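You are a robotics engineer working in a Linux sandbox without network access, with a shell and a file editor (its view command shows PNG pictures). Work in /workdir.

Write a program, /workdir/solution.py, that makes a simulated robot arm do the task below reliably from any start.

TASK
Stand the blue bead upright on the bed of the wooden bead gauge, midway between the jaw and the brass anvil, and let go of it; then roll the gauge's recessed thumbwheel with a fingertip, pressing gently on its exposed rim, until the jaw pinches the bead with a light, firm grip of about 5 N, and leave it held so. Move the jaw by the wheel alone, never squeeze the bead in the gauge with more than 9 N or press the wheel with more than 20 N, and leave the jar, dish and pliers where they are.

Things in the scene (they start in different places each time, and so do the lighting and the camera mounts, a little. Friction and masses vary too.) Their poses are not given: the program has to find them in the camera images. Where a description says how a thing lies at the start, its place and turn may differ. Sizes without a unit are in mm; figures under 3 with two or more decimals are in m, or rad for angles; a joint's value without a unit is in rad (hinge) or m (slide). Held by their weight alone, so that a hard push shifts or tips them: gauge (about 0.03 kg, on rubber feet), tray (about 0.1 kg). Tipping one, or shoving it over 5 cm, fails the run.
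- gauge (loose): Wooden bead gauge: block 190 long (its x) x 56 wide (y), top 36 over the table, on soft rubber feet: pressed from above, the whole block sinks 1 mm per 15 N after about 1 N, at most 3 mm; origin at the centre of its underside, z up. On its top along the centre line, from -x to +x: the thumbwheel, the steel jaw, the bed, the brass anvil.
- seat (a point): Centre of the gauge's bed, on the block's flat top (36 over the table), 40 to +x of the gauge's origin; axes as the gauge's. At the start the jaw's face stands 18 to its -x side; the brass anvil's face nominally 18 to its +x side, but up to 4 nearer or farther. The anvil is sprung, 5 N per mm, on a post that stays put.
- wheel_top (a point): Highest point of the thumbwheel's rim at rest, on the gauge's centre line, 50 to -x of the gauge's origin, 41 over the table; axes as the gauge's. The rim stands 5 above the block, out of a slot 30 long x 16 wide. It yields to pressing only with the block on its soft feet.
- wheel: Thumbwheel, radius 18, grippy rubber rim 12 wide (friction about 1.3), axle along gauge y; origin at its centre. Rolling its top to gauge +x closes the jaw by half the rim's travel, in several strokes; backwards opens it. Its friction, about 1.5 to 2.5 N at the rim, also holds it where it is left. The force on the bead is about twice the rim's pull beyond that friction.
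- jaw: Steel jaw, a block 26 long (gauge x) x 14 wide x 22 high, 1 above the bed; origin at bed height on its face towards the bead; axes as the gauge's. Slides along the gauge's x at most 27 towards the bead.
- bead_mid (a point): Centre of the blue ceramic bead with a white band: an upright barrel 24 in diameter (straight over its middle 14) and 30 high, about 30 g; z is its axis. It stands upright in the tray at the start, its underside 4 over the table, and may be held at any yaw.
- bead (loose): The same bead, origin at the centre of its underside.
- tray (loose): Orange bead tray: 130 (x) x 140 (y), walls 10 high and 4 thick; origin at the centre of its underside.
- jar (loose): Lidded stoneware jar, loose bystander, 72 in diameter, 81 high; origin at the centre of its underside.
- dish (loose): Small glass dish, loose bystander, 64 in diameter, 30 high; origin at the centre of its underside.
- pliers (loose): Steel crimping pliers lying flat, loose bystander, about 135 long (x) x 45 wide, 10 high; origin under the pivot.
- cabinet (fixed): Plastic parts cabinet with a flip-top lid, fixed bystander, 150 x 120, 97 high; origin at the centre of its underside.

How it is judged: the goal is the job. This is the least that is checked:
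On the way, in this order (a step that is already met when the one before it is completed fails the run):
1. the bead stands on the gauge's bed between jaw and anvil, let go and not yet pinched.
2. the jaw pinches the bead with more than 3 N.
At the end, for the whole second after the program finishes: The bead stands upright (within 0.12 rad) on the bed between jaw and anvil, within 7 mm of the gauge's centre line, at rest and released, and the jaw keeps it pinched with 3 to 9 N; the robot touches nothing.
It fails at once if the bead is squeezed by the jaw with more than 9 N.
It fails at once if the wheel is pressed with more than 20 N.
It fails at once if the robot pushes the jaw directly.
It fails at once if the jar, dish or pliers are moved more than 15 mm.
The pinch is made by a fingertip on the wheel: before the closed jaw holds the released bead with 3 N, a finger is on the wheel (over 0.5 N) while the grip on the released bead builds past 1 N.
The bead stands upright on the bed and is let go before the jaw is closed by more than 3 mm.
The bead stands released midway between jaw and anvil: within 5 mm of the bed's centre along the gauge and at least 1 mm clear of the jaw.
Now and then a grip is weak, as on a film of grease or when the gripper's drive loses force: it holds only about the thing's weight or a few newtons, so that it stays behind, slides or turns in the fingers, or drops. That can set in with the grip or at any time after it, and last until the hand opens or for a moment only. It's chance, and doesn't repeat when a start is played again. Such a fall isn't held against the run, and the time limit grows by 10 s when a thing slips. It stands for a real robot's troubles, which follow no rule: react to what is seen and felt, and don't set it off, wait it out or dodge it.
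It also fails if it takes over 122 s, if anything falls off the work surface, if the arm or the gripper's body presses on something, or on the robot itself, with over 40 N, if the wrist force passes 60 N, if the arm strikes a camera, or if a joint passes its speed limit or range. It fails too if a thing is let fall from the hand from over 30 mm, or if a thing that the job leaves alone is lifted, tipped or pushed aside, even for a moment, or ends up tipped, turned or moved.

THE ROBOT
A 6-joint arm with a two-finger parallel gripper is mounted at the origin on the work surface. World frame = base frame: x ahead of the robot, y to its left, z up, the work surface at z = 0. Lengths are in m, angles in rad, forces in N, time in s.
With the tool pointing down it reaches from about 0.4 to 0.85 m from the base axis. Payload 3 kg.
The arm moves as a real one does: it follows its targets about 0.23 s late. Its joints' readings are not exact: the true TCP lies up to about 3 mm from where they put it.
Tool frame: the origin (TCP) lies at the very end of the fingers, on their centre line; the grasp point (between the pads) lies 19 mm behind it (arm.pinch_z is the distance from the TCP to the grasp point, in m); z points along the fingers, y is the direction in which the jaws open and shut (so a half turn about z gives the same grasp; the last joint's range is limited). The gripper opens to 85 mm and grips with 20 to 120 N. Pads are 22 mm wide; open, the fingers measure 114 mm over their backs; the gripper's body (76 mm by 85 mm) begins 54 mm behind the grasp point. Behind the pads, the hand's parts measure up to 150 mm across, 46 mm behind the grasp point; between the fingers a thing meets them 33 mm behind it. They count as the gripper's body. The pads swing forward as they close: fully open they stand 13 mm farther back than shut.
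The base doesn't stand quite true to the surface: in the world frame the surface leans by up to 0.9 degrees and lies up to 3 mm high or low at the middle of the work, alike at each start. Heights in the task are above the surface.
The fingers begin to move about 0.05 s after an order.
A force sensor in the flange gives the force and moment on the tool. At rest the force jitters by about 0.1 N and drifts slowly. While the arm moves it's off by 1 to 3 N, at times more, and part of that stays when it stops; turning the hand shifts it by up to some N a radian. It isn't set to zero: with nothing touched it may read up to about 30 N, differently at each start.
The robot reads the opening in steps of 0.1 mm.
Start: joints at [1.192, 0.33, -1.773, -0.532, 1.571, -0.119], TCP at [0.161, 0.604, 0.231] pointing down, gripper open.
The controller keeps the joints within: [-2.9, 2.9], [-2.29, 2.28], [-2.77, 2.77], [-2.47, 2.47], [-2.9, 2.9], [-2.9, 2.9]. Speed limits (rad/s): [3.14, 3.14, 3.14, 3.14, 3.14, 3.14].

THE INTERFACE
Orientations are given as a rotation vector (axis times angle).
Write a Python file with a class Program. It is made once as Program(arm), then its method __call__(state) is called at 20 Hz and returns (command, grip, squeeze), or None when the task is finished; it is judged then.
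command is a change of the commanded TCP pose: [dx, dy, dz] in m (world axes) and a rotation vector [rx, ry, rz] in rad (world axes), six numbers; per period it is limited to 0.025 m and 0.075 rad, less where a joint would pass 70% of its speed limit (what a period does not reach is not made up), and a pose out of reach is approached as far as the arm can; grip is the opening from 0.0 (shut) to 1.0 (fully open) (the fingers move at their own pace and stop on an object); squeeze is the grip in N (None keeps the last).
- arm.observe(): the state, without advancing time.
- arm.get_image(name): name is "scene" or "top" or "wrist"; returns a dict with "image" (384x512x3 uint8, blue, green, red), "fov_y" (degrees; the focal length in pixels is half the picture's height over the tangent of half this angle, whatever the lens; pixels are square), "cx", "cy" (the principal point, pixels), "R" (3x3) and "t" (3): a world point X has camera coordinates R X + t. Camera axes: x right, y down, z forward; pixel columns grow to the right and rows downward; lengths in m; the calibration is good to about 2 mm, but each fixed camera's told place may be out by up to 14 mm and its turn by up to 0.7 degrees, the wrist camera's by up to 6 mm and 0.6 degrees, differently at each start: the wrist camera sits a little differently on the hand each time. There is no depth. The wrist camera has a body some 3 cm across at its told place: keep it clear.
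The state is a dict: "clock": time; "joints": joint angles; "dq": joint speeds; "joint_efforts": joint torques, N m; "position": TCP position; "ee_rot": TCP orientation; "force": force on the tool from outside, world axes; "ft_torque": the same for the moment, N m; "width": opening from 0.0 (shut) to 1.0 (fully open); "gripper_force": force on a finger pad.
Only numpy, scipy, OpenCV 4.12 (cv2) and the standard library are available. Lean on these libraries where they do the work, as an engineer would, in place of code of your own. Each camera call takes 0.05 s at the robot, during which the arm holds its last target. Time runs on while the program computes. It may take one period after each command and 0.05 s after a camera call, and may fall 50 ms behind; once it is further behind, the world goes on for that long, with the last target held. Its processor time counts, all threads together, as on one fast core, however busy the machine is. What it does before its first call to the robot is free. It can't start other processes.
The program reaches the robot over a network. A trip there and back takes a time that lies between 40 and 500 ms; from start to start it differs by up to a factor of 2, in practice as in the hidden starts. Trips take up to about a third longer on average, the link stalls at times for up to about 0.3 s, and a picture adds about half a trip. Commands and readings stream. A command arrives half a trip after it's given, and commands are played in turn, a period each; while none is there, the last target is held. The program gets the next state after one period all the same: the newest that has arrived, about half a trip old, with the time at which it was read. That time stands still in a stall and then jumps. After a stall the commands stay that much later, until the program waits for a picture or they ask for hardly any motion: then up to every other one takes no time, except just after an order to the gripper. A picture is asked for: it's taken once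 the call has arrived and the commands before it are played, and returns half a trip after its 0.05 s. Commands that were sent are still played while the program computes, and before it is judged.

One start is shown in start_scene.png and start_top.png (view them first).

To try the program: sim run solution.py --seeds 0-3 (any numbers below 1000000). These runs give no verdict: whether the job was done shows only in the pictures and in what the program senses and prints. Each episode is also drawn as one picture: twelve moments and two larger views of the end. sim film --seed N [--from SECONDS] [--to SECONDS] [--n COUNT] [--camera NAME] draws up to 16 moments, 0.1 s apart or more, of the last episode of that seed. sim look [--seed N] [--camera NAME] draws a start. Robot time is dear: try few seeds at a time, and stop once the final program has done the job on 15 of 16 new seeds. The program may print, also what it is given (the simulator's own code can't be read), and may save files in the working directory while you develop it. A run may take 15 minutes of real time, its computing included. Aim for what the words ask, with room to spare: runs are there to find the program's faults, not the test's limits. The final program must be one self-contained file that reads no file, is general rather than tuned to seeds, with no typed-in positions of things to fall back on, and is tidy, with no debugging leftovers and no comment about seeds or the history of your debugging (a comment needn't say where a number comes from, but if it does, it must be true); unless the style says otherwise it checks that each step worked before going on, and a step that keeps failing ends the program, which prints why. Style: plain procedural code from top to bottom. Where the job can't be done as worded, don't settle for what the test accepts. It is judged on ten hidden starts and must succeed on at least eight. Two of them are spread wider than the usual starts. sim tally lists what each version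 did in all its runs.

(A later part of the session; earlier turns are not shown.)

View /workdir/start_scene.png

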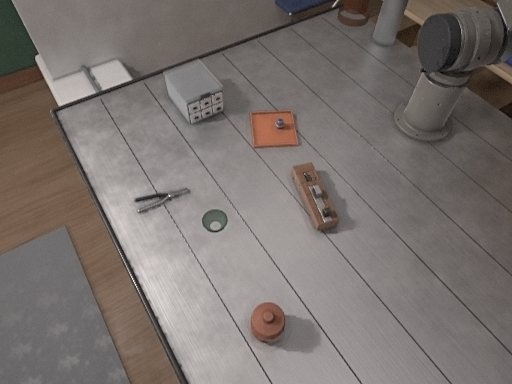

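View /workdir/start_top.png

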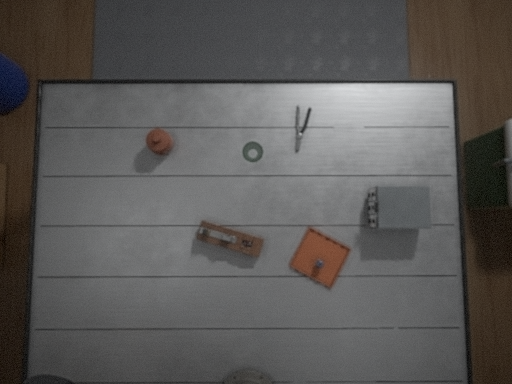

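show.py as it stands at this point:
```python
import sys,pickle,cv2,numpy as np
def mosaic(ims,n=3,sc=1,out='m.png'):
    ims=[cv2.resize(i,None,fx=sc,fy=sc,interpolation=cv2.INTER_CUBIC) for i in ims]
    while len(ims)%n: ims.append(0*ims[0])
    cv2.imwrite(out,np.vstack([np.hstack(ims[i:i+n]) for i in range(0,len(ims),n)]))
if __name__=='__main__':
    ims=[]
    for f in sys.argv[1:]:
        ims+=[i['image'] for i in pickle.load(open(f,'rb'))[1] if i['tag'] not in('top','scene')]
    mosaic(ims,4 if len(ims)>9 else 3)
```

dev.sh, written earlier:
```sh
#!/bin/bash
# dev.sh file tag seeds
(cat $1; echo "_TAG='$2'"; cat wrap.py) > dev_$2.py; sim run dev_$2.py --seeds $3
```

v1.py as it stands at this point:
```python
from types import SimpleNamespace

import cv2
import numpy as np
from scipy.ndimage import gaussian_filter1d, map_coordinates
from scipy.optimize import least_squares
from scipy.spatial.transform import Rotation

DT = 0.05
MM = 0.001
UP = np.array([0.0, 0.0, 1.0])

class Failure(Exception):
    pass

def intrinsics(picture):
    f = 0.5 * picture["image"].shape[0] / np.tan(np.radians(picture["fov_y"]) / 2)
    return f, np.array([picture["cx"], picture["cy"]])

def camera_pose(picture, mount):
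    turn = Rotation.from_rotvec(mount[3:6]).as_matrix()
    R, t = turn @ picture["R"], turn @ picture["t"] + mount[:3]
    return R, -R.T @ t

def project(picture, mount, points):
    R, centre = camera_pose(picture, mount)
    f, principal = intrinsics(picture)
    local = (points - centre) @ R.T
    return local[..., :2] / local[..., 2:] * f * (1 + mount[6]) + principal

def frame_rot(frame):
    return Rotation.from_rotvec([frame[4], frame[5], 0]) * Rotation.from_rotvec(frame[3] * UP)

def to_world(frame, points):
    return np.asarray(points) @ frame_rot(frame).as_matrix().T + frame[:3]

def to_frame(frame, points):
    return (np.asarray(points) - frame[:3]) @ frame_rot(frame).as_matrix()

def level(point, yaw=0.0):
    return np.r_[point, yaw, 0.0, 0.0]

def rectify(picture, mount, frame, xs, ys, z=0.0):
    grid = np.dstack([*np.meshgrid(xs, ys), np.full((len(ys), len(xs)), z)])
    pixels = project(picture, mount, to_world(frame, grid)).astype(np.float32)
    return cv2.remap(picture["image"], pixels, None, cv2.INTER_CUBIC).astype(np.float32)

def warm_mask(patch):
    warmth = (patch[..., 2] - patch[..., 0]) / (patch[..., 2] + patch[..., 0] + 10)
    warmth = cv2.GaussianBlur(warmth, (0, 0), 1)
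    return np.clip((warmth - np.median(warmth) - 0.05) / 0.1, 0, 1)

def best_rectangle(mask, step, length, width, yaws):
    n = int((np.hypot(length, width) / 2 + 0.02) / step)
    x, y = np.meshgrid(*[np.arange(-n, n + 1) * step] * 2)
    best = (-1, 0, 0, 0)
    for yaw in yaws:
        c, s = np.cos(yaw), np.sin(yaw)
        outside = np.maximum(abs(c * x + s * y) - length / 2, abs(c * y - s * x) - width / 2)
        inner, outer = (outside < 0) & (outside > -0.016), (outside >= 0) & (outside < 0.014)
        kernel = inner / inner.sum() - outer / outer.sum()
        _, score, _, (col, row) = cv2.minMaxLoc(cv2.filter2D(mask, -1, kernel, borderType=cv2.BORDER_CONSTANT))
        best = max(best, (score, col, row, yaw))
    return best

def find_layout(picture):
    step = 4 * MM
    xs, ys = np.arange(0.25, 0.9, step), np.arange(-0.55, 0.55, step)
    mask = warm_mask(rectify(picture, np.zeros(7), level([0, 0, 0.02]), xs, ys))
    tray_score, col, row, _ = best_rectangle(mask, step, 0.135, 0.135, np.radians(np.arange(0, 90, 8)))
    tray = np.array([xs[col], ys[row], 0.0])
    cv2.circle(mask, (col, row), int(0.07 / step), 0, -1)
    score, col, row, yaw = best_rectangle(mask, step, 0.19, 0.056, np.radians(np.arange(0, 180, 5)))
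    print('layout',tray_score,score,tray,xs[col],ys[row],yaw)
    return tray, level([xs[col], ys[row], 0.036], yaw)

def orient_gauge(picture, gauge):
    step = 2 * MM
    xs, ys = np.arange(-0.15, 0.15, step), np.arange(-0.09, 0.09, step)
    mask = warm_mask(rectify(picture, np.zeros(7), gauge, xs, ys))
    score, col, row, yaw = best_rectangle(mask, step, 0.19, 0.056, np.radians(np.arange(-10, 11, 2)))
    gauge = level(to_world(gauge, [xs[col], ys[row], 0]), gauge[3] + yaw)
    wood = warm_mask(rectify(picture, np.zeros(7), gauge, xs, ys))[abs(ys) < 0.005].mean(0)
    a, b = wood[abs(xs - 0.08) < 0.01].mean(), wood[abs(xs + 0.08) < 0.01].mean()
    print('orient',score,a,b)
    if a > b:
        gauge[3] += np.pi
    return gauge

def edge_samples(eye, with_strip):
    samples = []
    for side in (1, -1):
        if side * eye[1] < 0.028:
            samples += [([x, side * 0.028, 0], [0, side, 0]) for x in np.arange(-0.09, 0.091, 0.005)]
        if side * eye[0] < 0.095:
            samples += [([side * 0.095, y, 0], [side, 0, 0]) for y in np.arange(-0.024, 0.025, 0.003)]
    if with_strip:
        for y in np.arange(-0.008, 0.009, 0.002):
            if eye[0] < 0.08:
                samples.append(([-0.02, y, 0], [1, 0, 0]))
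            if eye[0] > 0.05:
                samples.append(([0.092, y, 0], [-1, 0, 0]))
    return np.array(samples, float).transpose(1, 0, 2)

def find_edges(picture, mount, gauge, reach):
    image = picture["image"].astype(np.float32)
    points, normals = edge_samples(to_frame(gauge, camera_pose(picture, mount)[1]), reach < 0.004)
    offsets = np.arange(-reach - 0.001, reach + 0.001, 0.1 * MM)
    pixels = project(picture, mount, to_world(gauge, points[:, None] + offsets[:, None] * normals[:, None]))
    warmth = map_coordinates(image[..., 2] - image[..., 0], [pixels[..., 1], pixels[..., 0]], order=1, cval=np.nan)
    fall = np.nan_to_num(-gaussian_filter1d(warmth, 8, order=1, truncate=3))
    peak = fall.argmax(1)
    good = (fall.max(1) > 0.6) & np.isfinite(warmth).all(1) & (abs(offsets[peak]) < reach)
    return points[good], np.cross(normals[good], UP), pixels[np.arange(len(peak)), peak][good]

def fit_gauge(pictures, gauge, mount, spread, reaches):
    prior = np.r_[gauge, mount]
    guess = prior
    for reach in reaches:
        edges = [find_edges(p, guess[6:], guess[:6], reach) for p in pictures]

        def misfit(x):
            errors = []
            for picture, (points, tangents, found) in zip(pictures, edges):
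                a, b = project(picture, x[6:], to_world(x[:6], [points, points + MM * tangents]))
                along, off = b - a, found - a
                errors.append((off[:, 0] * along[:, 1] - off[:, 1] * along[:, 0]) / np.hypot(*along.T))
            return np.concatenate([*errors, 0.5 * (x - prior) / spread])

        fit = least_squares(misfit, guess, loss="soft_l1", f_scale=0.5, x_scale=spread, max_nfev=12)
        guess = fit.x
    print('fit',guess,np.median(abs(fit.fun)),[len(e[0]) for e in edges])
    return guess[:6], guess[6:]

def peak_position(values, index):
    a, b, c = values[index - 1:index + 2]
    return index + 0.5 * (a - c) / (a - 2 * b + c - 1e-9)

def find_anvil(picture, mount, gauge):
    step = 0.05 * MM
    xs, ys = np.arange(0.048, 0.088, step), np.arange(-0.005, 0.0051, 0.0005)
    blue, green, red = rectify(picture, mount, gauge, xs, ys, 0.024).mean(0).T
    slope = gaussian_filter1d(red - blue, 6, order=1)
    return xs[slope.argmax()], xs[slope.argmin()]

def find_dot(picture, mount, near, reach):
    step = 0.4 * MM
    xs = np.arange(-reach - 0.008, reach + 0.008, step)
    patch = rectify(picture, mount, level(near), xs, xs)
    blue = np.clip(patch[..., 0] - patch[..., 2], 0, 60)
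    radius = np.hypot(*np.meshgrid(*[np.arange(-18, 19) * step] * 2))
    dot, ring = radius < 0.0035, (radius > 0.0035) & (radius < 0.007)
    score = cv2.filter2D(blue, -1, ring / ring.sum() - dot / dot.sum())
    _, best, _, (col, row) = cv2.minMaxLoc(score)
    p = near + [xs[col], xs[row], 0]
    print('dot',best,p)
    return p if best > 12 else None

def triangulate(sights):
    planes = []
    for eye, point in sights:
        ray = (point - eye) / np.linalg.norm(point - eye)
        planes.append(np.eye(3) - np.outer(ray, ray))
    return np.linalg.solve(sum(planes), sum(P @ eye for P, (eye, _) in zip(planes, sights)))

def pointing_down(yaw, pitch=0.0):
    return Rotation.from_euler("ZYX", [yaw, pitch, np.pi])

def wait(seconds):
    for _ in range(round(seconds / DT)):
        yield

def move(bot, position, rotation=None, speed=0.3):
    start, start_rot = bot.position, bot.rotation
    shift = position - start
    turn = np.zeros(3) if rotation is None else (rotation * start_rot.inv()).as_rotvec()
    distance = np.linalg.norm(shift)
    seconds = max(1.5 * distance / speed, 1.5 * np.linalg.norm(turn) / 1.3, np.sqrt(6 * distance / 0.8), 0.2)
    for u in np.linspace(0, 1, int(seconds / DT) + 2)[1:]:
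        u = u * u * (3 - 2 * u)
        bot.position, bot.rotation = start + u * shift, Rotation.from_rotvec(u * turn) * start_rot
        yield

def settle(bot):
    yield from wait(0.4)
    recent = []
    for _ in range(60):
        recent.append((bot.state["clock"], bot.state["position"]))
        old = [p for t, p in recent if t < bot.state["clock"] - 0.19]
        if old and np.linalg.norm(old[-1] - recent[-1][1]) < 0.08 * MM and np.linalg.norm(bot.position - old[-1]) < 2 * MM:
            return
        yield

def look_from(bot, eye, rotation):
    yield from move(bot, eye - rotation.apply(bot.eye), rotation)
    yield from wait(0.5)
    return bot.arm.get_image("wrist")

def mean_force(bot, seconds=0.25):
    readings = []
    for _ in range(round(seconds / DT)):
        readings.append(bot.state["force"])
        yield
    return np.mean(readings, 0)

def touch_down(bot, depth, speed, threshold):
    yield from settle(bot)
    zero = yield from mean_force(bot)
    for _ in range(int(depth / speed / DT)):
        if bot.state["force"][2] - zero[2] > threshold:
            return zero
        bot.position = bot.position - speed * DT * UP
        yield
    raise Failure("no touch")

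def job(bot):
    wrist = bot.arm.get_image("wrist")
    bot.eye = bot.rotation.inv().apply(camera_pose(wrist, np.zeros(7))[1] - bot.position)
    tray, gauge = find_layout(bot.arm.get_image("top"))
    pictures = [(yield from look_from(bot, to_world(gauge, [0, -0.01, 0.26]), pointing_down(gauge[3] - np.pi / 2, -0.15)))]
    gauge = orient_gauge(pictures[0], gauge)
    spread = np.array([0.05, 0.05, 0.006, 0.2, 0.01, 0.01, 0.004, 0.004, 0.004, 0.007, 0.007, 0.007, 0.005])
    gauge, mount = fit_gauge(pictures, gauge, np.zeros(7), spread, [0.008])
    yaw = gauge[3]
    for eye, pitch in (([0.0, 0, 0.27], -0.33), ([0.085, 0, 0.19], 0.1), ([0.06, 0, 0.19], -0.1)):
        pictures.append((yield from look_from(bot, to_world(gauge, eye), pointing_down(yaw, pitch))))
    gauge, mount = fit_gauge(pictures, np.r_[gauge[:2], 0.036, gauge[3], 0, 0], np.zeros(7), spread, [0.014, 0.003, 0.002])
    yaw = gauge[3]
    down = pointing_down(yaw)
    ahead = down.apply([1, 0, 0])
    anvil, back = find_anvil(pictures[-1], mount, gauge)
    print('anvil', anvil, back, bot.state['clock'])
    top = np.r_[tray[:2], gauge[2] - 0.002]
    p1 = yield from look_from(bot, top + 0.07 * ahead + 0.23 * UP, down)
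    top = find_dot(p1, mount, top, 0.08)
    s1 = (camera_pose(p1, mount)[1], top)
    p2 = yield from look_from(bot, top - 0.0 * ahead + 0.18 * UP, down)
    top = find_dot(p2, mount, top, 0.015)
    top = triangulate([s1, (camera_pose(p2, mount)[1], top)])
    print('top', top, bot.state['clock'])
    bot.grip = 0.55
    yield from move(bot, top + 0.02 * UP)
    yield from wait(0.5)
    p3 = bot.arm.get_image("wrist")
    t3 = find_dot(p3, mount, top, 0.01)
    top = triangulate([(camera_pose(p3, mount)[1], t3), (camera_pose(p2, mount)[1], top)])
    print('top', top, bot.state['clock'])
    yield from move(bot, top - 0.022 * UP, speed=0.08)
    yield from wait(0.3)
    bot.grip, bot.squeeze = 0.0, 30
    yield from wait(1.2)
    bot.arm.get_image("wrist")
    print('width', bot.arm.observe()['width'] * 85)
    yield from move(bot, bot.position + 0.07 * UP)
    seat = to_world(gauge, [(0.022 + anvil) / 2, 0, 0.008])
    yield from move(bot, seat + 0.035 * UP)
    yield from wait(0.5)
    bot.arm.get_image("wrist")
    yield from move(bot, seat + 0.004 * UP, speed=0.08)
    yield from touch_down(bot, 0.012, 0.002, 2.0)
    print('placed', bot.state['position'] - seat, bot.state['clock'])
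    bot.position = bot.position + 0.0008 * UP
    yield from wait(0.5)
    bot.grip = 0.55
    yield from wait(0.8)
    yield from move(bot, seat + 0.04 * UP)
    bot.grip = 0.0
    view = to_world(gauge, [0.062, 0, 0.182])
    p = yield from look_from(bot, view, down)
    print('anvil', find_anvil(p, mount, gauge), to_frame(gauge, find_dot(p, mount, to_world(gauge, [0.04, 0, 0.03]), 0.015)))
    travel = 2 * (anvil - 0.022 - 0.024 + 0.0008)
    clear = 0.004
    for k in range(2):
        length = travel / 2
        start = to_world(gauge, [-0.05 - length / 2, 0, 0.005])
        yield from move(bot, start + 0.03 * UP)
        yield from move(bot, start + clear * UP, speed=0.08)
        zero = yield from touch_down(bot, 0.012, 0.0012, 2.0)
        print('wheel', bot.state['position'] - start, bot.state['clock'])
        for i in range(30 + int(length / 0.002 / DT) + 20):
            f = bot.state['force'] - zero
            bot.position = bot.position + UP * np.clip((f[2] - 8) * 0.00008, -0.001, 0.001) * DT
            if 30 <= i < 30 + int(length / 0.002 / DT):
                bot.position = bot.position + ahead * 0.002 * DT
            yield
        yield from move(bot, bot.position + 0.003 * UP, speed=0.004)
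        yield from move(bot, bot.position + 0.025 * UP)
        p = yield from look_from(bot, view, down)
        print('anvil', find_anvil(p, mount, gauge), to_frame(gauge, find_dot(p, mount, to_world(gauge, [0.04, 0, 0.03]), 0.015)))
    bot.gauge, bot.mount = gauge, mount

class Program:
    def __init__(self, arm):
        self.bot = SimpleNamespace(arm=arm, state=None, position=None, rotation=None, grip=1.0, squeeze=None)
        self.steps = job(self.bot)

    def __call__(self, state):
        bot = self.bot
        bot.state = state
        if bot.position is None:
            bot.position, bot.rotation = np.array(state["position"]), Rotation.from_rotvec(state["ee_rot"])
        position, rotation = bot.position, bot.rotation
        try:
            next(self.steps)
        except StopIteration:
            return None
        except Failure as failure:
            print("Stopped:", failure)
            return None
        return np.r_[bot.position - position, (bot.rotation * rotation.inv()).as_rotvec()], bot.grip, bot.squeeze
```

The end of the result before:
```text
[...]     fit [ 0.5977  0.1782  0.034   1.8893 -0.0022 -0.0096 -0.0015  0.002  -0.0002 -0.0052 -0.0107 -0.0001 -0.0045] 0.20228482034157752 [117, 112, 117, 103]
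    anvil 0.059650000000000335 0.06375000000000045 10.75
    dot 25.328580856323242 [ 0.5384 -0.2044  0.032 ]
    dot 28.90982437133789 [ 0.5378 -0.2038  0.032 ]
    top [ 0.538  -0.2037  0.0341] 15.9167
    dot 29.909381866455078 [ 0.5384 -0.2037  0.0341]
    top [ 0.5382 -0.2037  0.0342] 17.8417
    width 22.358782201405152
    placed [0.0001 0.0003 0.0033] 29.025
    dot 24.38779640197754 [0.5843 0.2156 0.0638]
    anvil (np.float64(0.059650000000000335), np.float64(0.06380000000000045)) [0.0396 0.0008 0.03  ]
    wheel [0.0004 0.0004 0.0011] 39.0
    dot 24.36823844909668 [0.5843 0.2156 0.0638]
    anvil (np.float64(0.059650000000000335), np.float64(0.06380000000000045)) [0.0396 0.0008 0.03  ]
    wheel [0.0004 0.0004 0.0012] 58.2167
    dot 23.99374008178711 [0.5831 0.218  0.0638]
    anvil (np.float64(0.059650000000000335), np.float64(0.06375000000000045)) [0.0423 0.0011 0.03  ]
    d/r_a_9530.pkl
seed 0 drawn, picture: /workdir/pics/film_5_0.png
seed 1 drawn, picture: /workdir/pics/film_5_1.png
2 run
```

```bash
cd /workdir; cat > plot.py <<'E'
import sys,pickle,cv2,numpy as np
def plot(series,t,h=150,w=1500):
    rows=[]
    for name,ys in series:
        im=np.full((h,w,3),255,'u1'); lo=min(y.min() for y in ys); hi=max(y.max() for y in ys)+1e-6
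        stp=10**np.floor(np.log10((hi-lo)/2.5)); stp*= 5 if (hi-lo)/stp>20 else 2 if (hi-lo)/stp>10 else 1
        Y=lambda v:(h-8-(v-lo)/(hi-lo)*(h-16))
        X=lambda v:(40+(v-t[0])/(t[-1]-t[0])*(w-50))
        for g in np.arange(np.ceil(lo/stp)*stp,hi,stp):
            cv2.line(im,(40,int(Y(g))),(w,int(Y(g))),(220,)*3); cv2.putText(im,'%g'%round(g,2),(0,int(Y(g))+4),0,.35,(0,0,0))
        for g in np.arange(np.ceil(t[0]),t[-1],1 if t[-1]-t[0]<45 else 2):
            cv2.line(im,(int(X(g)),0),(int(X(g)),h),(230,)*3); cv2.putText(im,'%d'%g,(int(X(g)),h-2),0,.3,(0,0,0))
        for y,c in zip(ys,[(200,0,0),(0,0,220),(0,150,0)]):
            cv2.polylines(im,[np.c_[X(t),Y(y)].astype('i4')],False,c,1,cv2.LINE_AA)
        cv2.putText(im,name,(45,14),0,.5,(0,0,0)); im[-1]=0; rows.append(im)
    return np.vstack(rows)
def run(f,t0,t1,h=150):
    log,ims,v=pickle.load(open(f,'rb')); g=v['gauge']; c,s=np.cos(g[3]),np.sin(g[3]); R=np.array([[c,-s,0],[s,c,0],[0,0,1]])
    L=[l for l in log if t0<=l['clock']<=t1]; t=np.array([l['clock'] for l in L])
    P=(np.array([l['position'] for l in L])-g[:3])@R*1e3; C=(np.array([l['cmd'] for l in L])-g[:3])@R*1e3; F=np.array([l['force'] for l in L])@R; F-=F[:5].mean(0)
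    return plot([('x',[P[:,0].clip(-65,-35),C[:,0].clip(-65,-35)]),('z',[P[:,2].clip(0,10),C[:,2].clip(0,10)]),('Fz',[F[:,2]]),('-Fx,Fy',[-F[:,0],F[:,1]])],t,h)
if __name__=='__main__':
    a=sys.argv[1:]
    cv2.imwrite('m.png',np.vstack([run(a[i],float(a[i+1]),float(a[i+2])) for i in range(0,len(a),3)]))
E
python3 plot.py d/r_a_2980.pkl 38 73 d/r_a_9530.pkl 35.5 70; cp m.png m2.png; python3 -c "
from show import *
mosaic([i['image'] for f in ('d/r_a_2980.pkl','d/r_a_9530.pkl') for i in pickle.load(open(f,'rb'))[1][-6:]],4)"
```

View /workdir/m2.png

View /workdir/m.png

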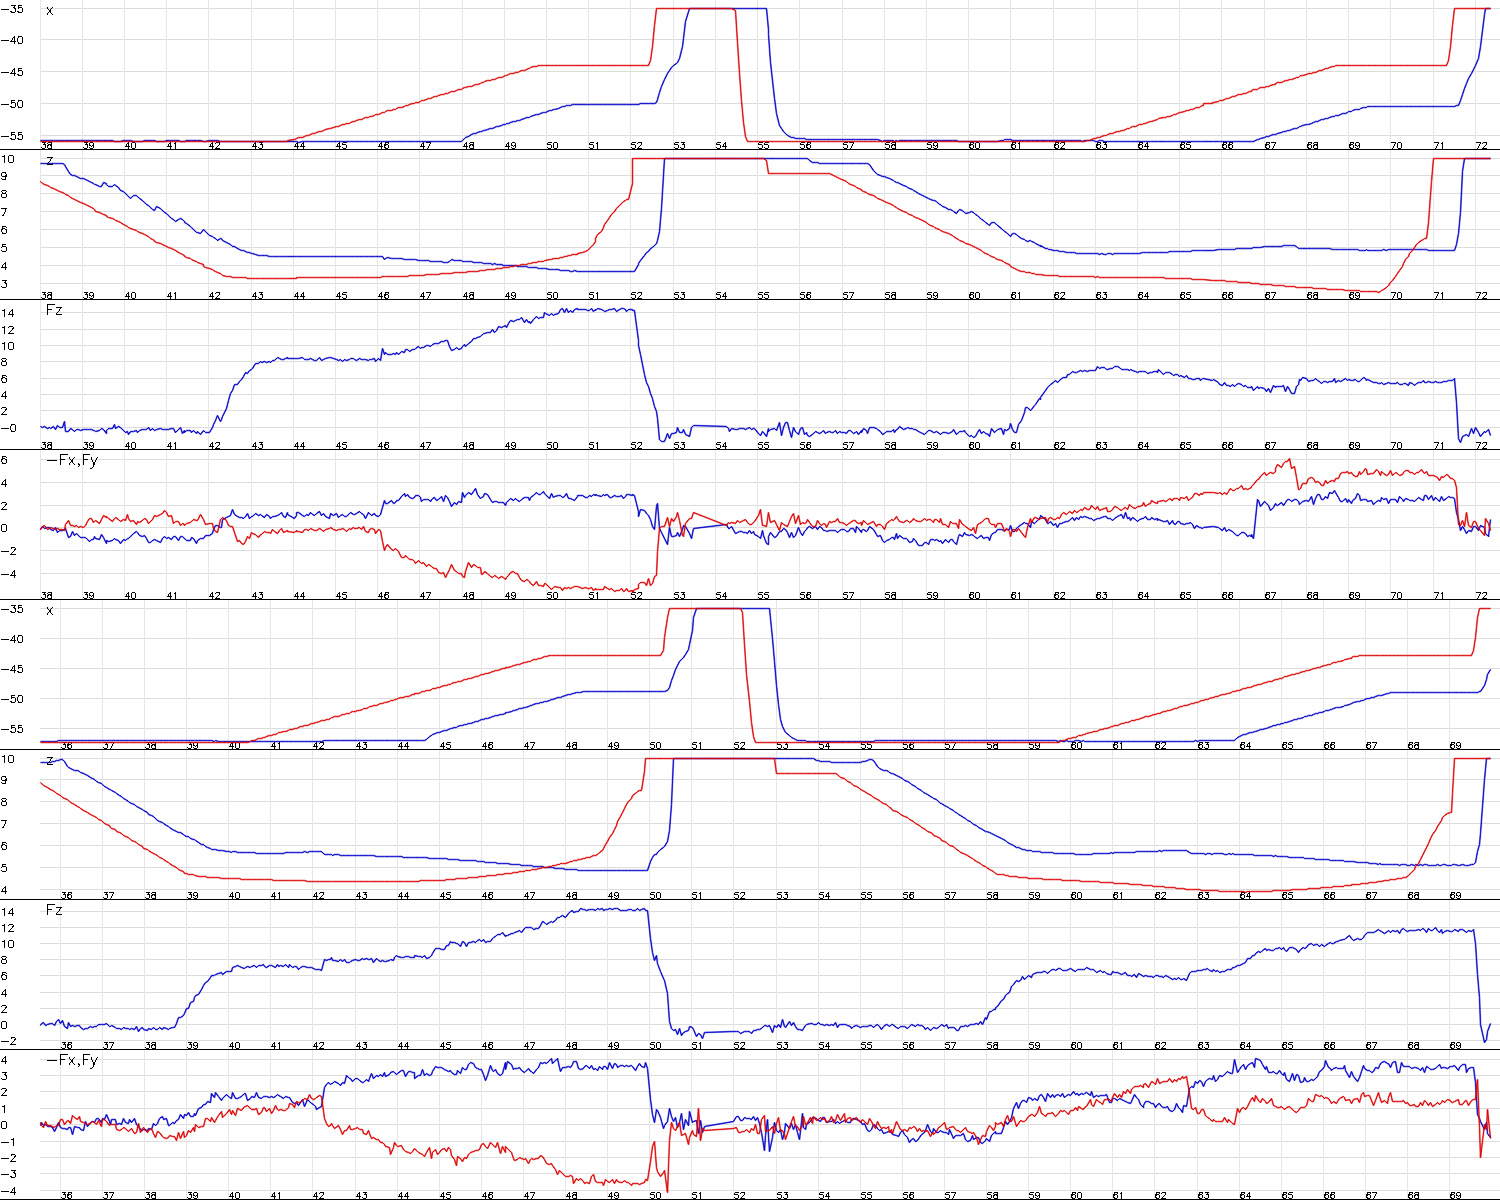

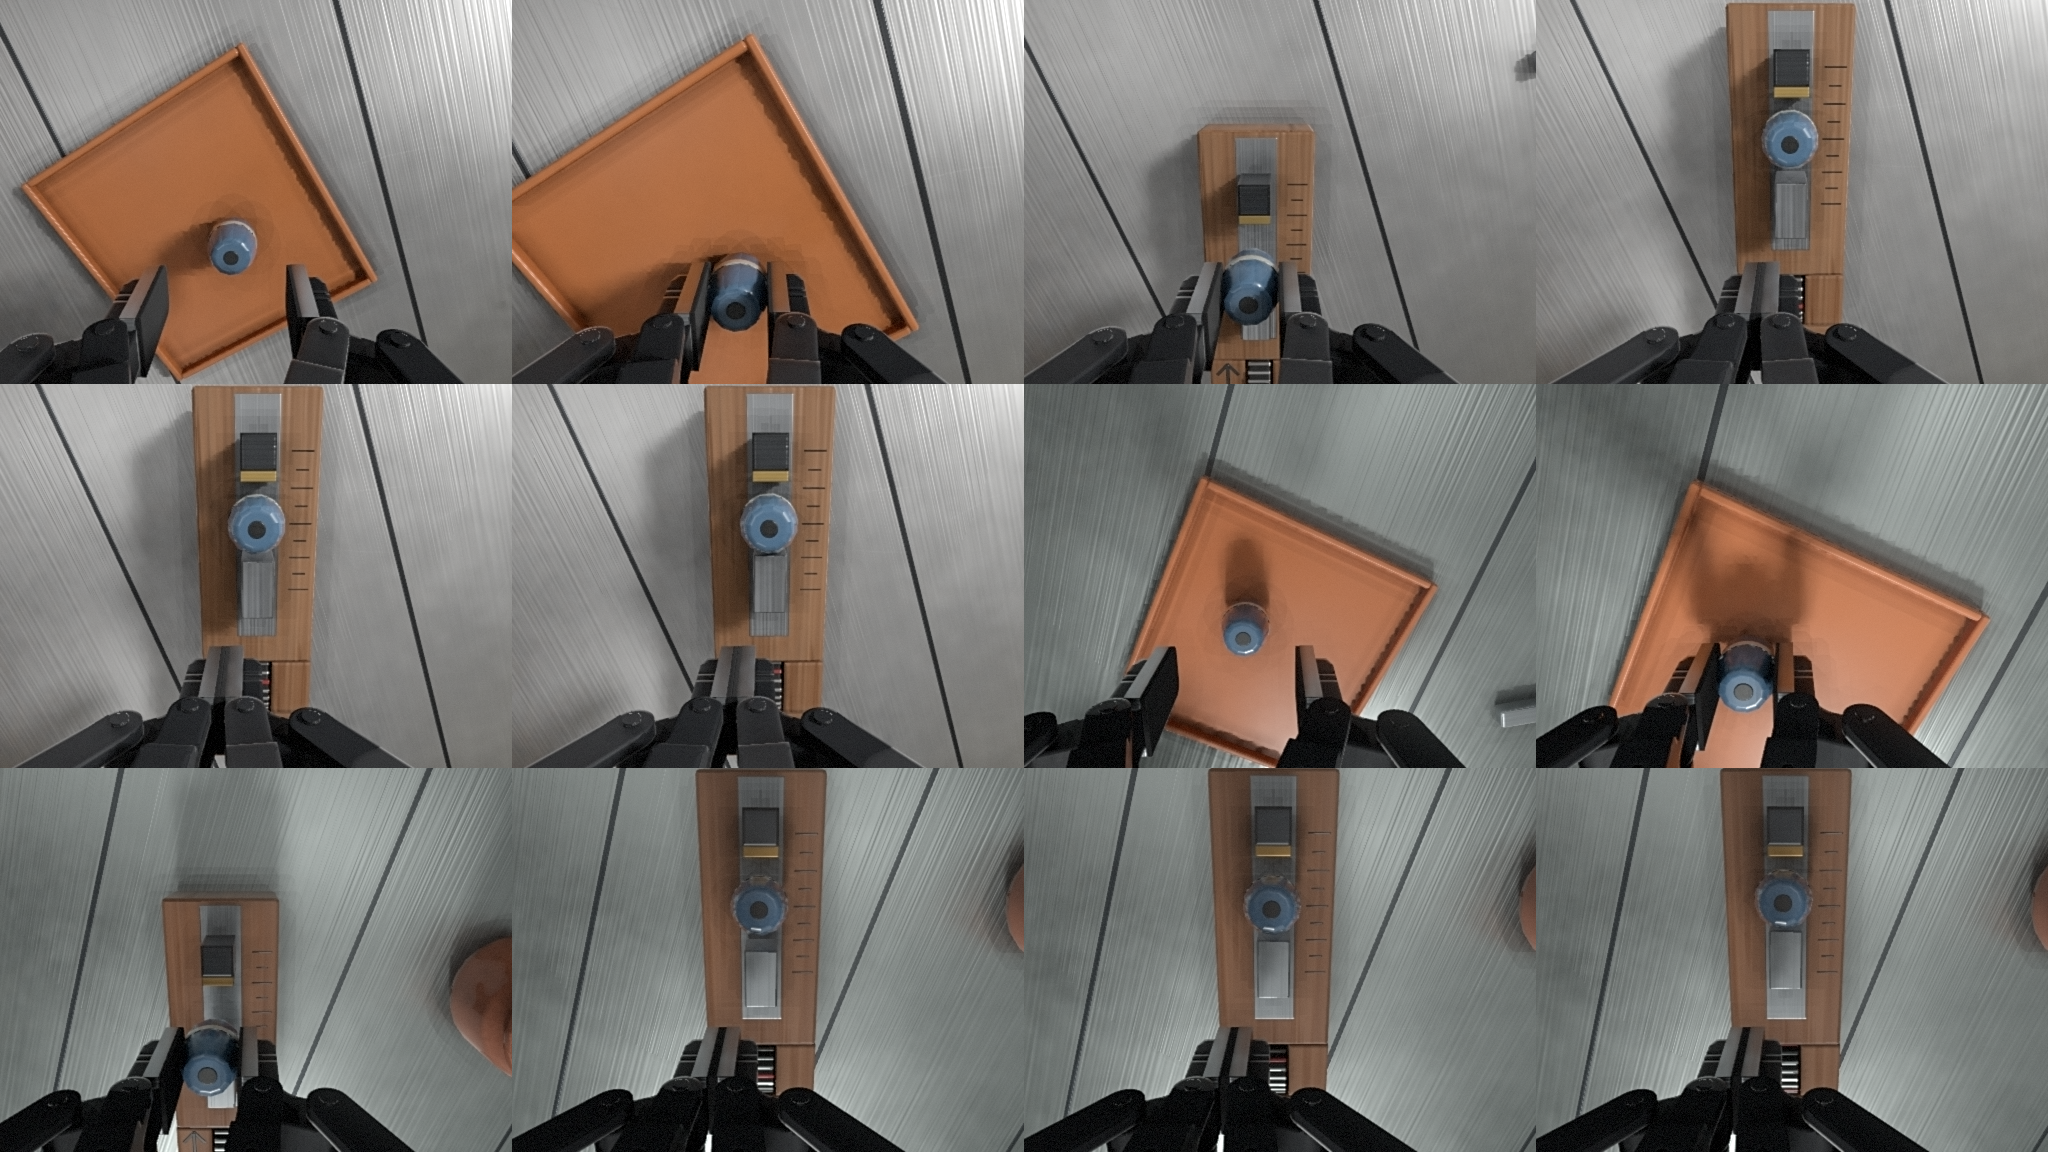

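```bash
cd /workdir; cat > a4.py <<'E'
from plot import *
np.set_printoptions(precision=2,suppress=True,linewidth=200)
log,ims,v=pickle.load(open('d/r_a_2980.pkl','rb'))
for l in log:
    if 29<l['clock']<33 : print('%.2f'%l['clock'],l['cmd']*1e3,(l['position']-l['cmd'])*1e3,l['force'],'%.1f %.1f'%(l['width']*85,l['gripper_force']))
L=[l for l in log if 35.5<l['clock']<54]; t=np.array([l['clock'] for l in L]); q=np.array([l['joints'] for l in L]); e=np.array([l['joint_efforts'] for l in L])
q0=q[len(q)//3]; print(q0, v)
S=[]
for j in range(6): S+=[('q%d mrad'%j,[((q[:,j]-q0[j])*1e3).clip(-25,25)]),('tau%d'%j,[e[:,j]])]
cv2.imwrite('m.png',plot(S,t,110))
E
python3 a4.py | awk 'NR%2==0'
```

View /workdir/m.png

```text
29.06 [ 581.45 -188.69   46.99] [ 0.83 -0.18  2.3 ] [  4.32   8.1  -13.11] 22.0 32.4
29.17 [ 581.45 -188.69   46.99] [ 0.47 -0.01  1.39] [  4.49   7.06 -13.09] 22.0 32.4
29.27 [ 581.45 -188.69   46.99] [0.39 0.04 1.11] [  4.49   7.78 -11.47] 22.0 32.6
29.38 [ 581.45 -188.69   46.99] [0.37 0.05 1.04] [  4.72   7.91 -10.76] 22.0 32.6
29.48 [ 581.45 -188.69   46.99] [0.34 0.07 0.98] [  5.57   7.87 -10.27] 22.0 32.7
29.56 [ 581.45 -188.69   46.99] [0.3  0.1  0.92] [ 5.19  7.93 -9.88] 22.0 32.8
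29.65 [ 581.45 -188.69   46.99] [0.26 0.1  0.88] [ 5.7   7.71 -9.87] 22.0 32.8
29.77 [ 581.45 -188.69   46.99] [0.22 0.13 0.82] [ 5.7   7.83 -9.03] 22.0 32.8
29.88 [ 581.45 -188.69   46.99] [0.18 0.13 0.79] [ 5.75  8.11 -8.66] 22.0 32.9
29.92 [ 581.45 -188.69   46.99] [0.18 0.14 0.78] [ 5.8   7.93 -8.53] 22.0 32.9
30.04 [ 581.45 -188.69   46.99] [0.16 0.15 0.75] [ 5.87  7.53 -8.2 ] 22.0 32.9
30.15 [ 581.45 -188.69   46.99] [0.14 0.16 0.73] [ 6.    7.51 -7.88] 22.0 32.9
30.15 [ 581.45 -188.69   46.99] [0.14 0.16 0.73] [ 6.    7.51 -7.88] 22.0 32.9
30.38 [ 581.45 -188.69   46.89] [0.11 0.17 0.8 ] [ 6.42  7.74 -7.67] 22.0 32.9
30.42 [ 581.45 -188.69   46.69] [0.11 0.18 1.  ] [ 6.44  7.72 -7.79] 22.0 32.9
30.56 [ 581.45 -188.69   46.49] [0.11 0.18 1.19] [ 6.07  7.61 -7.7 ] 22.0 32.9
30.67 [ 581.45 -188.69   46.29] [0.12 0.17 1.41] [ 6.4   7.64 -7.62] 22.0 32.9
30.74 [ 581.45 -188.69   46.09] [0.12 0.16 1.61] [ 6.13  7.82 -7.62] 22.0 32.9
30.87 [ 581.45 -188.69   45.89] [0.12 0.17 1.8 ] [ 6.39  7.68 -7.37] 22.0 32.9
30.98 [ 581.45 -188.69   45.69] [0.11 0.16 2.  ] [ 6.06  7.47 -7.6 ] 22.0 32.9
31.07 [ 581.45 -188.69   45.49] [0.12 0.17 2.2 ] [ 6.24  7.58 -7.57] 22.0 32.9
31.18 [ 581.45 -188.69   45.29] [0.12 0.17 2.4 ] [ 6.42  7.92 -7.67] 22.0 32.9
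31.27 [ 581.45 -188.69   45.99] [0.05 0.22 1.43] [ 7.39  8.29 -5.41] 22.0 33.2
31.35 [ 581.45 -188.69   45.99] [0.17 0.16 1.35] [ 5.56  8.94 -4.02] 22.0 33.3
31.47 [ 581.45 -188.69   45.99] [0.23 0.21 1.15] [ 4.63  9.45 -2.1 ] 22.0 33.4
31.55 [ 581.45 -188.69   45.99] [0.27 0.22 1.03] [ 4.35  9.31 -0.77] 22.0 33.5
31.68 [ 581.45 -188.69   45.99] [0.34 0.24 0.88] [3.58 9.59 0.61] 22.0 33.7
31.76 [ 581.45 -188.69   45.99] [0.39 0.26 0.77] [2.9  9.89 1.68] 22.0 33.8
31.82 [ 581.45 -188.69   45.99] [0.42 0.28 0.72] [3.06 9.77 2.36] 22.0 33.8
31.82 [ 581.45 -188.69   45.99] [0.42 0.28 0.72] [3.06 9.77 2.36] 22.0 33.8
32.07 [ 581.45 -188.69   45.99] [0.41 0.28 0.72] [3.06 9.75 2.15] 22.0 33.8
32.15 [ 581.45 -188.69   45.99] [0.41 0.28 0.71] [3.16 9.7  2.42] 22.0 33.8
32.27 [ 581.45 -188.69   45.99] [0.41 0.28 0.71] [2.8  9.77 2.08] 22.0 33.8
32.35 [ 581.45 -188.69   45.99] [0.33 0.29 0.61] [  4.5    7.79 -12.05] 24.5 0.0
32.46 [ 581.45 -188.69   45.99] [0.02 0.44 0.36] [  4.84   8.18 -12.53] 40.3 0.0
32.58 [ 581.45 -188.69   46.85] [ 0.03  0.43 -0.5 ] [  4.89   7.86 -12.73] 46.8 0.0
32.66 [ 581.45 -188.69   52.75] [ 0.02  0.43 -6.4 ] [  4.99   7.82 -12.86] 46.8 0.0
32.76 [ 581.45 -188.69   61.98] [  0.02   0.43 -15.63] [  4.72   7.75 -12.54] 46.8 0.0
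32.87 [ 581.45 -188.69   71.87] [  0.02   0.43 -25.52] [  5.04   7.86 -12.48] 46.8 0.0
32.98 [ 581.45 -188.69   79.77] [  0.02   0.44 -33.42] [  4.6    7.91 -12.53] 46.8 0.0
```

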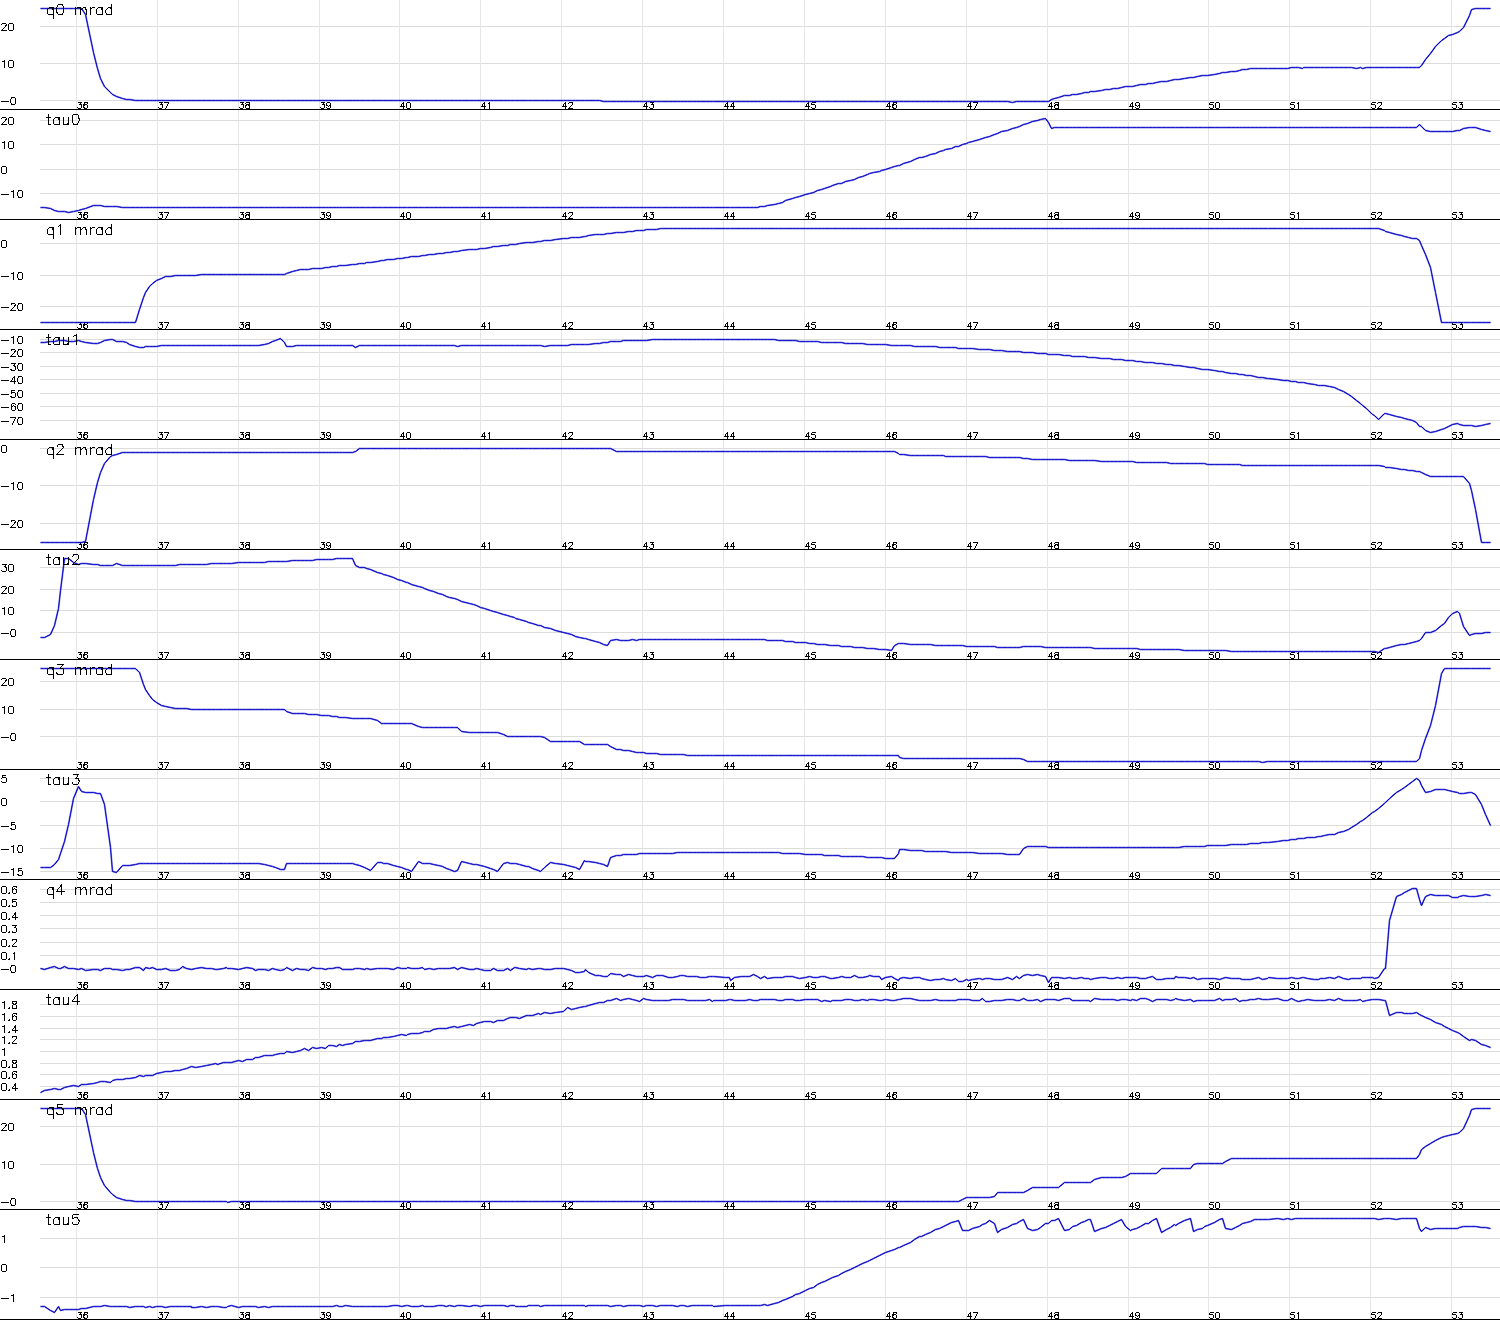

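```bash
cd /workdir; cat > a5.py <<'E'
from v1 import *
import pickle
np.set_printoptions(precision=2,suppress=True,linewidth=200)
for f in ('d/r_a_2980.pkl','d/r_a_9530.pkl'):
    log,ims,v=pickle.load(open(f,'rb')); m=v['mount']
    for im in ims[-5:-3]:
        st=im['st']; R=Rotation.from_rotvec(st['ee_rot']); 
        p=find_dot(im,m,st['position']+[0,0,.022],.015); e=camera_pose(im,m)[1]
        a,b=R.inv().apply([p-st['position'],e-st['position']])
        print(a*1e3,b*1e3,(a+(b-a)*(-a[0]/(b-a)[0]))*1e3,st['position']*1e3)
    for l in log[::2]:
        if 20.5<l['clock']<24.5 and f.endswith('80.pkl'): print('%.2f'%l['clock'],l['cmd']*1e3,l['position']*1e3,l['force'],'%.1f %.1f'%(l['width']*85,l['gripper_force']),l['grip'])
E
python3 a5.py
```

```text
dot 17.75893211364746 [0.57 0.1  0.03]
[  1.29  -0.63 -22.  ] [  80.37    7.99 -139.36] [  0.    -0.77 -20.09] [567.5   98.    12.11]
dot 19.94687271118164 [ 0.58 -0.19  0.1 ]
[  3.43  -0.55 -22.  ] [  80.55    7.87 -139.39] [ -0.    -0.92 -16.77] [ 581.42 -188.41   78.54]
21.07 [567.3   97.75  51.56] [567.32  97.97  53.93] [  4.43   7.66 -12.86] 46.8 0.0 0.55
21.13 [567.3   97.75  46.8 ] [567.32  97.97  53.94] [  4.5    7.63 -13.08] 46.8 0.0 0.55
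21.23 [567.3   97.75  40.07] [567.31  97.98  53.93] [  4.63   7.72 -12.78] 46.8 0.0 0.55
21.36 [567.3   97.75  32.36] [567.31  97.99  53.93] [  4.49   7.73 -12.73] 46.8 0.0 0.55
21.47 [567.3   97.75  24.65] [567.31  97.99  53.92] [  4.26   7.67 -12.91] 46.8 0.0 0.55
21.57 [567.3   97.75  17.92] [567.31  98.    53.93] [  4.69   7.95 -12.8 ] 46.8 0.0 0.55
21.66 [567.3   97.75  13.17] [566.95  97.97  53.  ] [  4.25   8.41 -13.25] 46.8 0.0 0.55
21.75 [567.3   97.75  11.36] [565.76  97.93  49.96] [  5.01   9.49 -12.54] 46.8 0.0 0.55
21.83 [567.3   97.75  11.36] [565.96  97.94  47.54] [  4.69   8.13 -11.72] 46.8 0.0 0.55
21.97 [567.3   97.75  11.36] [566.51  97.96  41.4 ] [  3.55   8.54 -12.54] 46.8 0.0 0.55
22.07 [567.3   97.75  11.36] [566.77  97.97  34.95] [  5.17   7.52 -11.61] 46.8 0.0 0.55
22.16 [567.3   97.75  11.36] [567.21  97.99  28.82] [  3.94   7.81 -12.93] 46.8 0.0 0.0
22.25 [567.3   97.75  11.36] [567.24  97.99  22.79] [  3.53   7.65 -12.78] 46.8 0.0 0.0
22.37 [567.3   97.75  11.36] [567.23  97.99  16.85] [  4.36   9.2  -12.44] 46.8 0.0 0.0
22.43 [567.3   97.75  11.36] [567.22  97.99  14.96] [  5.01   8.31 -12.62] 46.8 0.0 0.0
22.56 [567.3   97.75  11.36] [567.29  97.99  12.88] [  4.77   7.29 -12.85] 46.8 0.0 0.0
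22.64 [567.3   97.75  11.36] [567.33  98.    12.4 ] [  4.24   7.48 -12.87] 46.8 0.0 0.0
22.76 [567.3   97.75  11.36] [567.34  98.    12.12] [  4.25   7.78 -12.9 ] 31.1 0.0 0.0
22.82 [567.3   97.75  11.36] [567.47  98.    12.19] [ 3.93  8.62 -7.4 ] 22.4 30.0 0.0
22.96 [567.3   97.75  11.36] [567.5   98.    12.22] [  3.92   8.23 -10.44] 22.4 29.6 0.0
23.06 [567.3   97.75  11.36] [567.51  98.    12.22] [  4.12   7.81 -10.37] 22.4 29.6 0.0
23.15 [567.3   97.75  11.36] [567.51  98.    12.22] [  4.28   7.99 -10.52] 22.4 29.6 0.0
23.23 [567.3   97.75  11.36] [567.51  98.    12.22] [  4.21   7.77 -10.2 ] 22.4 29.6 0.0
24.06 [567.3   97.75  14.76] [567.5   98.    12.11] [ 4.14  7.72 -0.28] 22.4 30.5 0.0
24.06 [567.3   97.75  23.64] [567.5   98.    12.11] [ 4.14  7.72 -0.28] 22.4 30.5 0.0
24.33 [567.3   97.75  36.  ] [567.5   98.    12.11] [ 4.35  7.61 -0.19] 22.4 30.5 0.0
24.43 [567.3   97.75  49.86] [567.5   97.99  12.11] [ 4.5   7.68 -0.25] 22.4 30.5 0.0
dot 29.591766357421875 [ 0.54 -0.2   0.03]
[  0.    -0.63 -22.  ] [  79.09   14.49 -141.84] [  0.    -0.63 -22.  ] [ 538.55 -203.78   12.86]
dot 26.33315086364746 [0.58 0.22 0.1 ]
[ -0.35  -0.75 -22.  ] [  78.9    14.34 -141.88] [  0.    -0.69 -22.53] [584.88 217.18  77.37]
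```

```bash
cd /workdir; python3 - <<'E'
s=open('v1.py').read()
a=s.index("    travel = 2 * (anvil"); b=s.index("    bot.gauge, bot.mount = gauge, mount")
s=s[:a]+'''    travel = 2 * (anvil - 0.022 - 0.024 + 0.0008)
    side = 1
    for k, (opening, retreat) in enumerate(((0.060, 0.0051), (0.085, 0.013))):
        length = travel / 2
        r = opening / 2 + 0.0035
        bot.grip = opening / 0.085
        start = to_world(gauge, [-0.05, side * r, 0.005 - retreat])
        th = -side * length / 2 / r
        yield from move(bot, start + 0.035 * UP, pointing_down(yaw + th - side * 0.03))
        yield from move(bot, start + 0.004 * UP, pointing_down(yaw + th), speed=0.08)
        zero = yield from touch_down(bot, 0.012, 0.0012, 2.0)
        print('wheel', bot.state['position'] - start, bot.state['clock'])
        for i in range(40):
            f = bot.state['force'] - zero
            bot.position = bot.position + UP * np.clip((f[2] - 8) * 0.00008, -0.001, 0.001) * DT
            yield
        bot.arm.get_image("wrist")
        for i in range(int(length / 0.003 / DT)):
            th += side * 0.003 * DT / r
            bot.rotation = pointing_down(yaw + th)
            yield
        yield from wait(1.5)
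        bot.arm.get_image("wrist")
        yield from move(bot, bot.position + 0.035 * UP)
        p = yield from look_from(bot, view, down)
        print('anvil', find_anvil(p, mount, gauge), to_frame(gauge, find_dot(p, mount, to_world(gauge, [0.04, 0, 0.03]), 0.015)))
'''+s[b:]
s=s.replace("    bot.grip = 0.0\n    view","    view").replace("seat + 0.004 * UP","seat + 0.008 * UP").replace("touch_down(bot, 0.012, 0.002","touch_down(bot, 0.016, 0.002")
s=s.replace("top + 0.07 * ahead + 0.23 * UP, down)","top + 0.25 * UP, pointing_down(yaw, -0.25))")
a=s.index("    p2 = yield from"); b=s.index("    bot.grip = 0.55\n    yield from move(bot, top + 0.02")
s=s[:a]+s[b:]
s=s.replace("(camera_pose(p2, mount)[1], top)]","s1]")
open('v2.py','w').write(s)
p=open('plot.py').read()
p=p.replace("('x',[P[:,0].clip(-65,-35),C[:,0].clip(-65,-35)]),('z',[P[:,2].clip(0,10),C[:,2].clip(0,10)])","('q5',[np.array([l['joints'][5] for l in L])]),('z',[P[:,2].clip(zl,zl+5),C[:,2].clip(zl,zl+5)]),('w',[np.array([l['width']*85 for l in L])])").replace("    return plot([","    zl=C[:,2].min()\n    return plot([").replace("h=150):\n    log","h=130):\n    log")
open('plot.py','w').write(p)
E
./dev.sh v2.py b 2-3
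```

```text
seed 2: ran (77.63 s, 0.24 s of it while the program computed)
  peaks (forces smoothed over 0.04 s; joint_speed as a share of its limit): {'wrist_N': 10.67, 'joint_speed': 0.45}
  printed:
    layout 0.6306903958320618 0.6733335256576538 [0.498 0.27  0.   ] 0.6180000000000003 -0.14199999999999968 1.3089969389957472
    orient 0.9005134105682373 0.16562614 1.0
    fit [ 0.6035 -0.1439  0.0328  1.2785  0.      0.0001 -0.     -0.0002  0.0014  0.     -0.     -0.     -0.0006] 0.1792098343070127 [108]
    fit [ 0.609  -0.1439  0.0349  1.287  -0.0031  0.0004  0.0023  0.0049  0.0003  0.0007 -0.0035  0.0066 -0.0114] 0.15937105282156797 [117, 117, 117, 105]
    anvil 0.06155000000000039 0.0655000000000005 12.1417
    dot 25.019203186035156 [0.4724 0.266  0.0329]
    dot 31.870635986328125 [0.4724 0.2668 0.0329]
    top [0.4719 0.2659 0.0286] 17.325
    width 22.462295081967213
    placed [-0.0001  0.0003 -0.0014] 32.8917
    dot 43.3967170715332 [ 0.62   -0.1028  0.0648]
    anvil (np.float64(0.061450000000000386), np.float64(0.0655000000000005)) [0.0424 0.0009 0.03  ]
    wheel [-0.0002  0.0004  0.0002] 43.5917
    dot 43.560997009277344 [ 0.62   -0.1028  0.0648]
    anvil (np.float64(0.061450000000000386), np.float64(0.06545000000000051)) [0.0424 0.0009 0.03  ]
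    wheel [-0.0001  0.0001 -0.0001] 63.525
    dot 42.99574279785156 [ 0.622  -0.098   0.0648]
    anvil (np.float64(0.06150000000000039), np.float64(0.06545000000000051)) [0.0476 0.0003 0.03  ]
    d/r_b_3402.pkl
seed 3: ran (72.69 s, 0.31 s of it while the program computed)
  peaks (forces smoothed over 0.04 s; joint_speed as a share of its limit): {'wrist_N': 13.18, 'joint_speed': 0.46}
  printed:
    layout 0.6516695618629456 0.7843653559684753 [ 0.61  -0.266  0.   ] 0.4620000000000002 0.20200000000000062 1.6580627893946132
    orient 0.894136905670166 0.039474357 1.0
    fit [ 0.4599  0.2102  0.0348  1.6278  0.0048 -0.0031  0.     -0.0001  0.0005  0.0017 -0.002  -0.0003  0.0005] 0.14217650169515628 [108]
    fit [ 0.4616  0.2105  0.0333  1.6272 -0.0081 -0.0024  0.0021  0.0003 -0.0035 -0.0041 -0.0094 -0.0038 -0.0093] 0.20916730576747428 [117, 117, 100, 107]
    anvil 0.05890000000000031 0.06270000000000042 10.3083
    dot 24.174549102783203 [ 0.608  -0.2408  0.0313]
    dot 25.98990249633789 [ 0.608  -0.242   0.0313]
    top [ 0.6081 -0.2412  0.0348] 16.2917
    width 22.358782201405152
    placed [0.0001 0.0003 0.0029] 29.775
    dot 34.4759407043457 [0.4587 0.2501 0.0629]
    anvil (np.float64(0.05890000000000031), np.float64(0.06265000000000043)) [0.0394 0.0006 0.03  ]
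    wheel [0.0002 0.     0.0002] 40.4667
    dot 33.959537506103516 [0.4587 0.2501 0.0629]
    anvil (np.float64(0.05890000000000031), np.float64(0.06260000000000042)) [0.0394 0.0006 0.03  ]
    wheel [ 0.      0.0002 -0.0001] 59.4167
    dot 32.84526824951172 [0.4591 0.2565 0.0629]
    anvil (np.float64(0.05890000000000031), np.float64(0.06265000000000043)) [ 0.0458 -0.0001  0.03  ]
    d/r_b_7370.pkl
seed 2 drawn, picture: /workdir/pics/film_7_2.png
seed 3 drawn, picture: /workdir/pics/film_7_3.png
2 run
```

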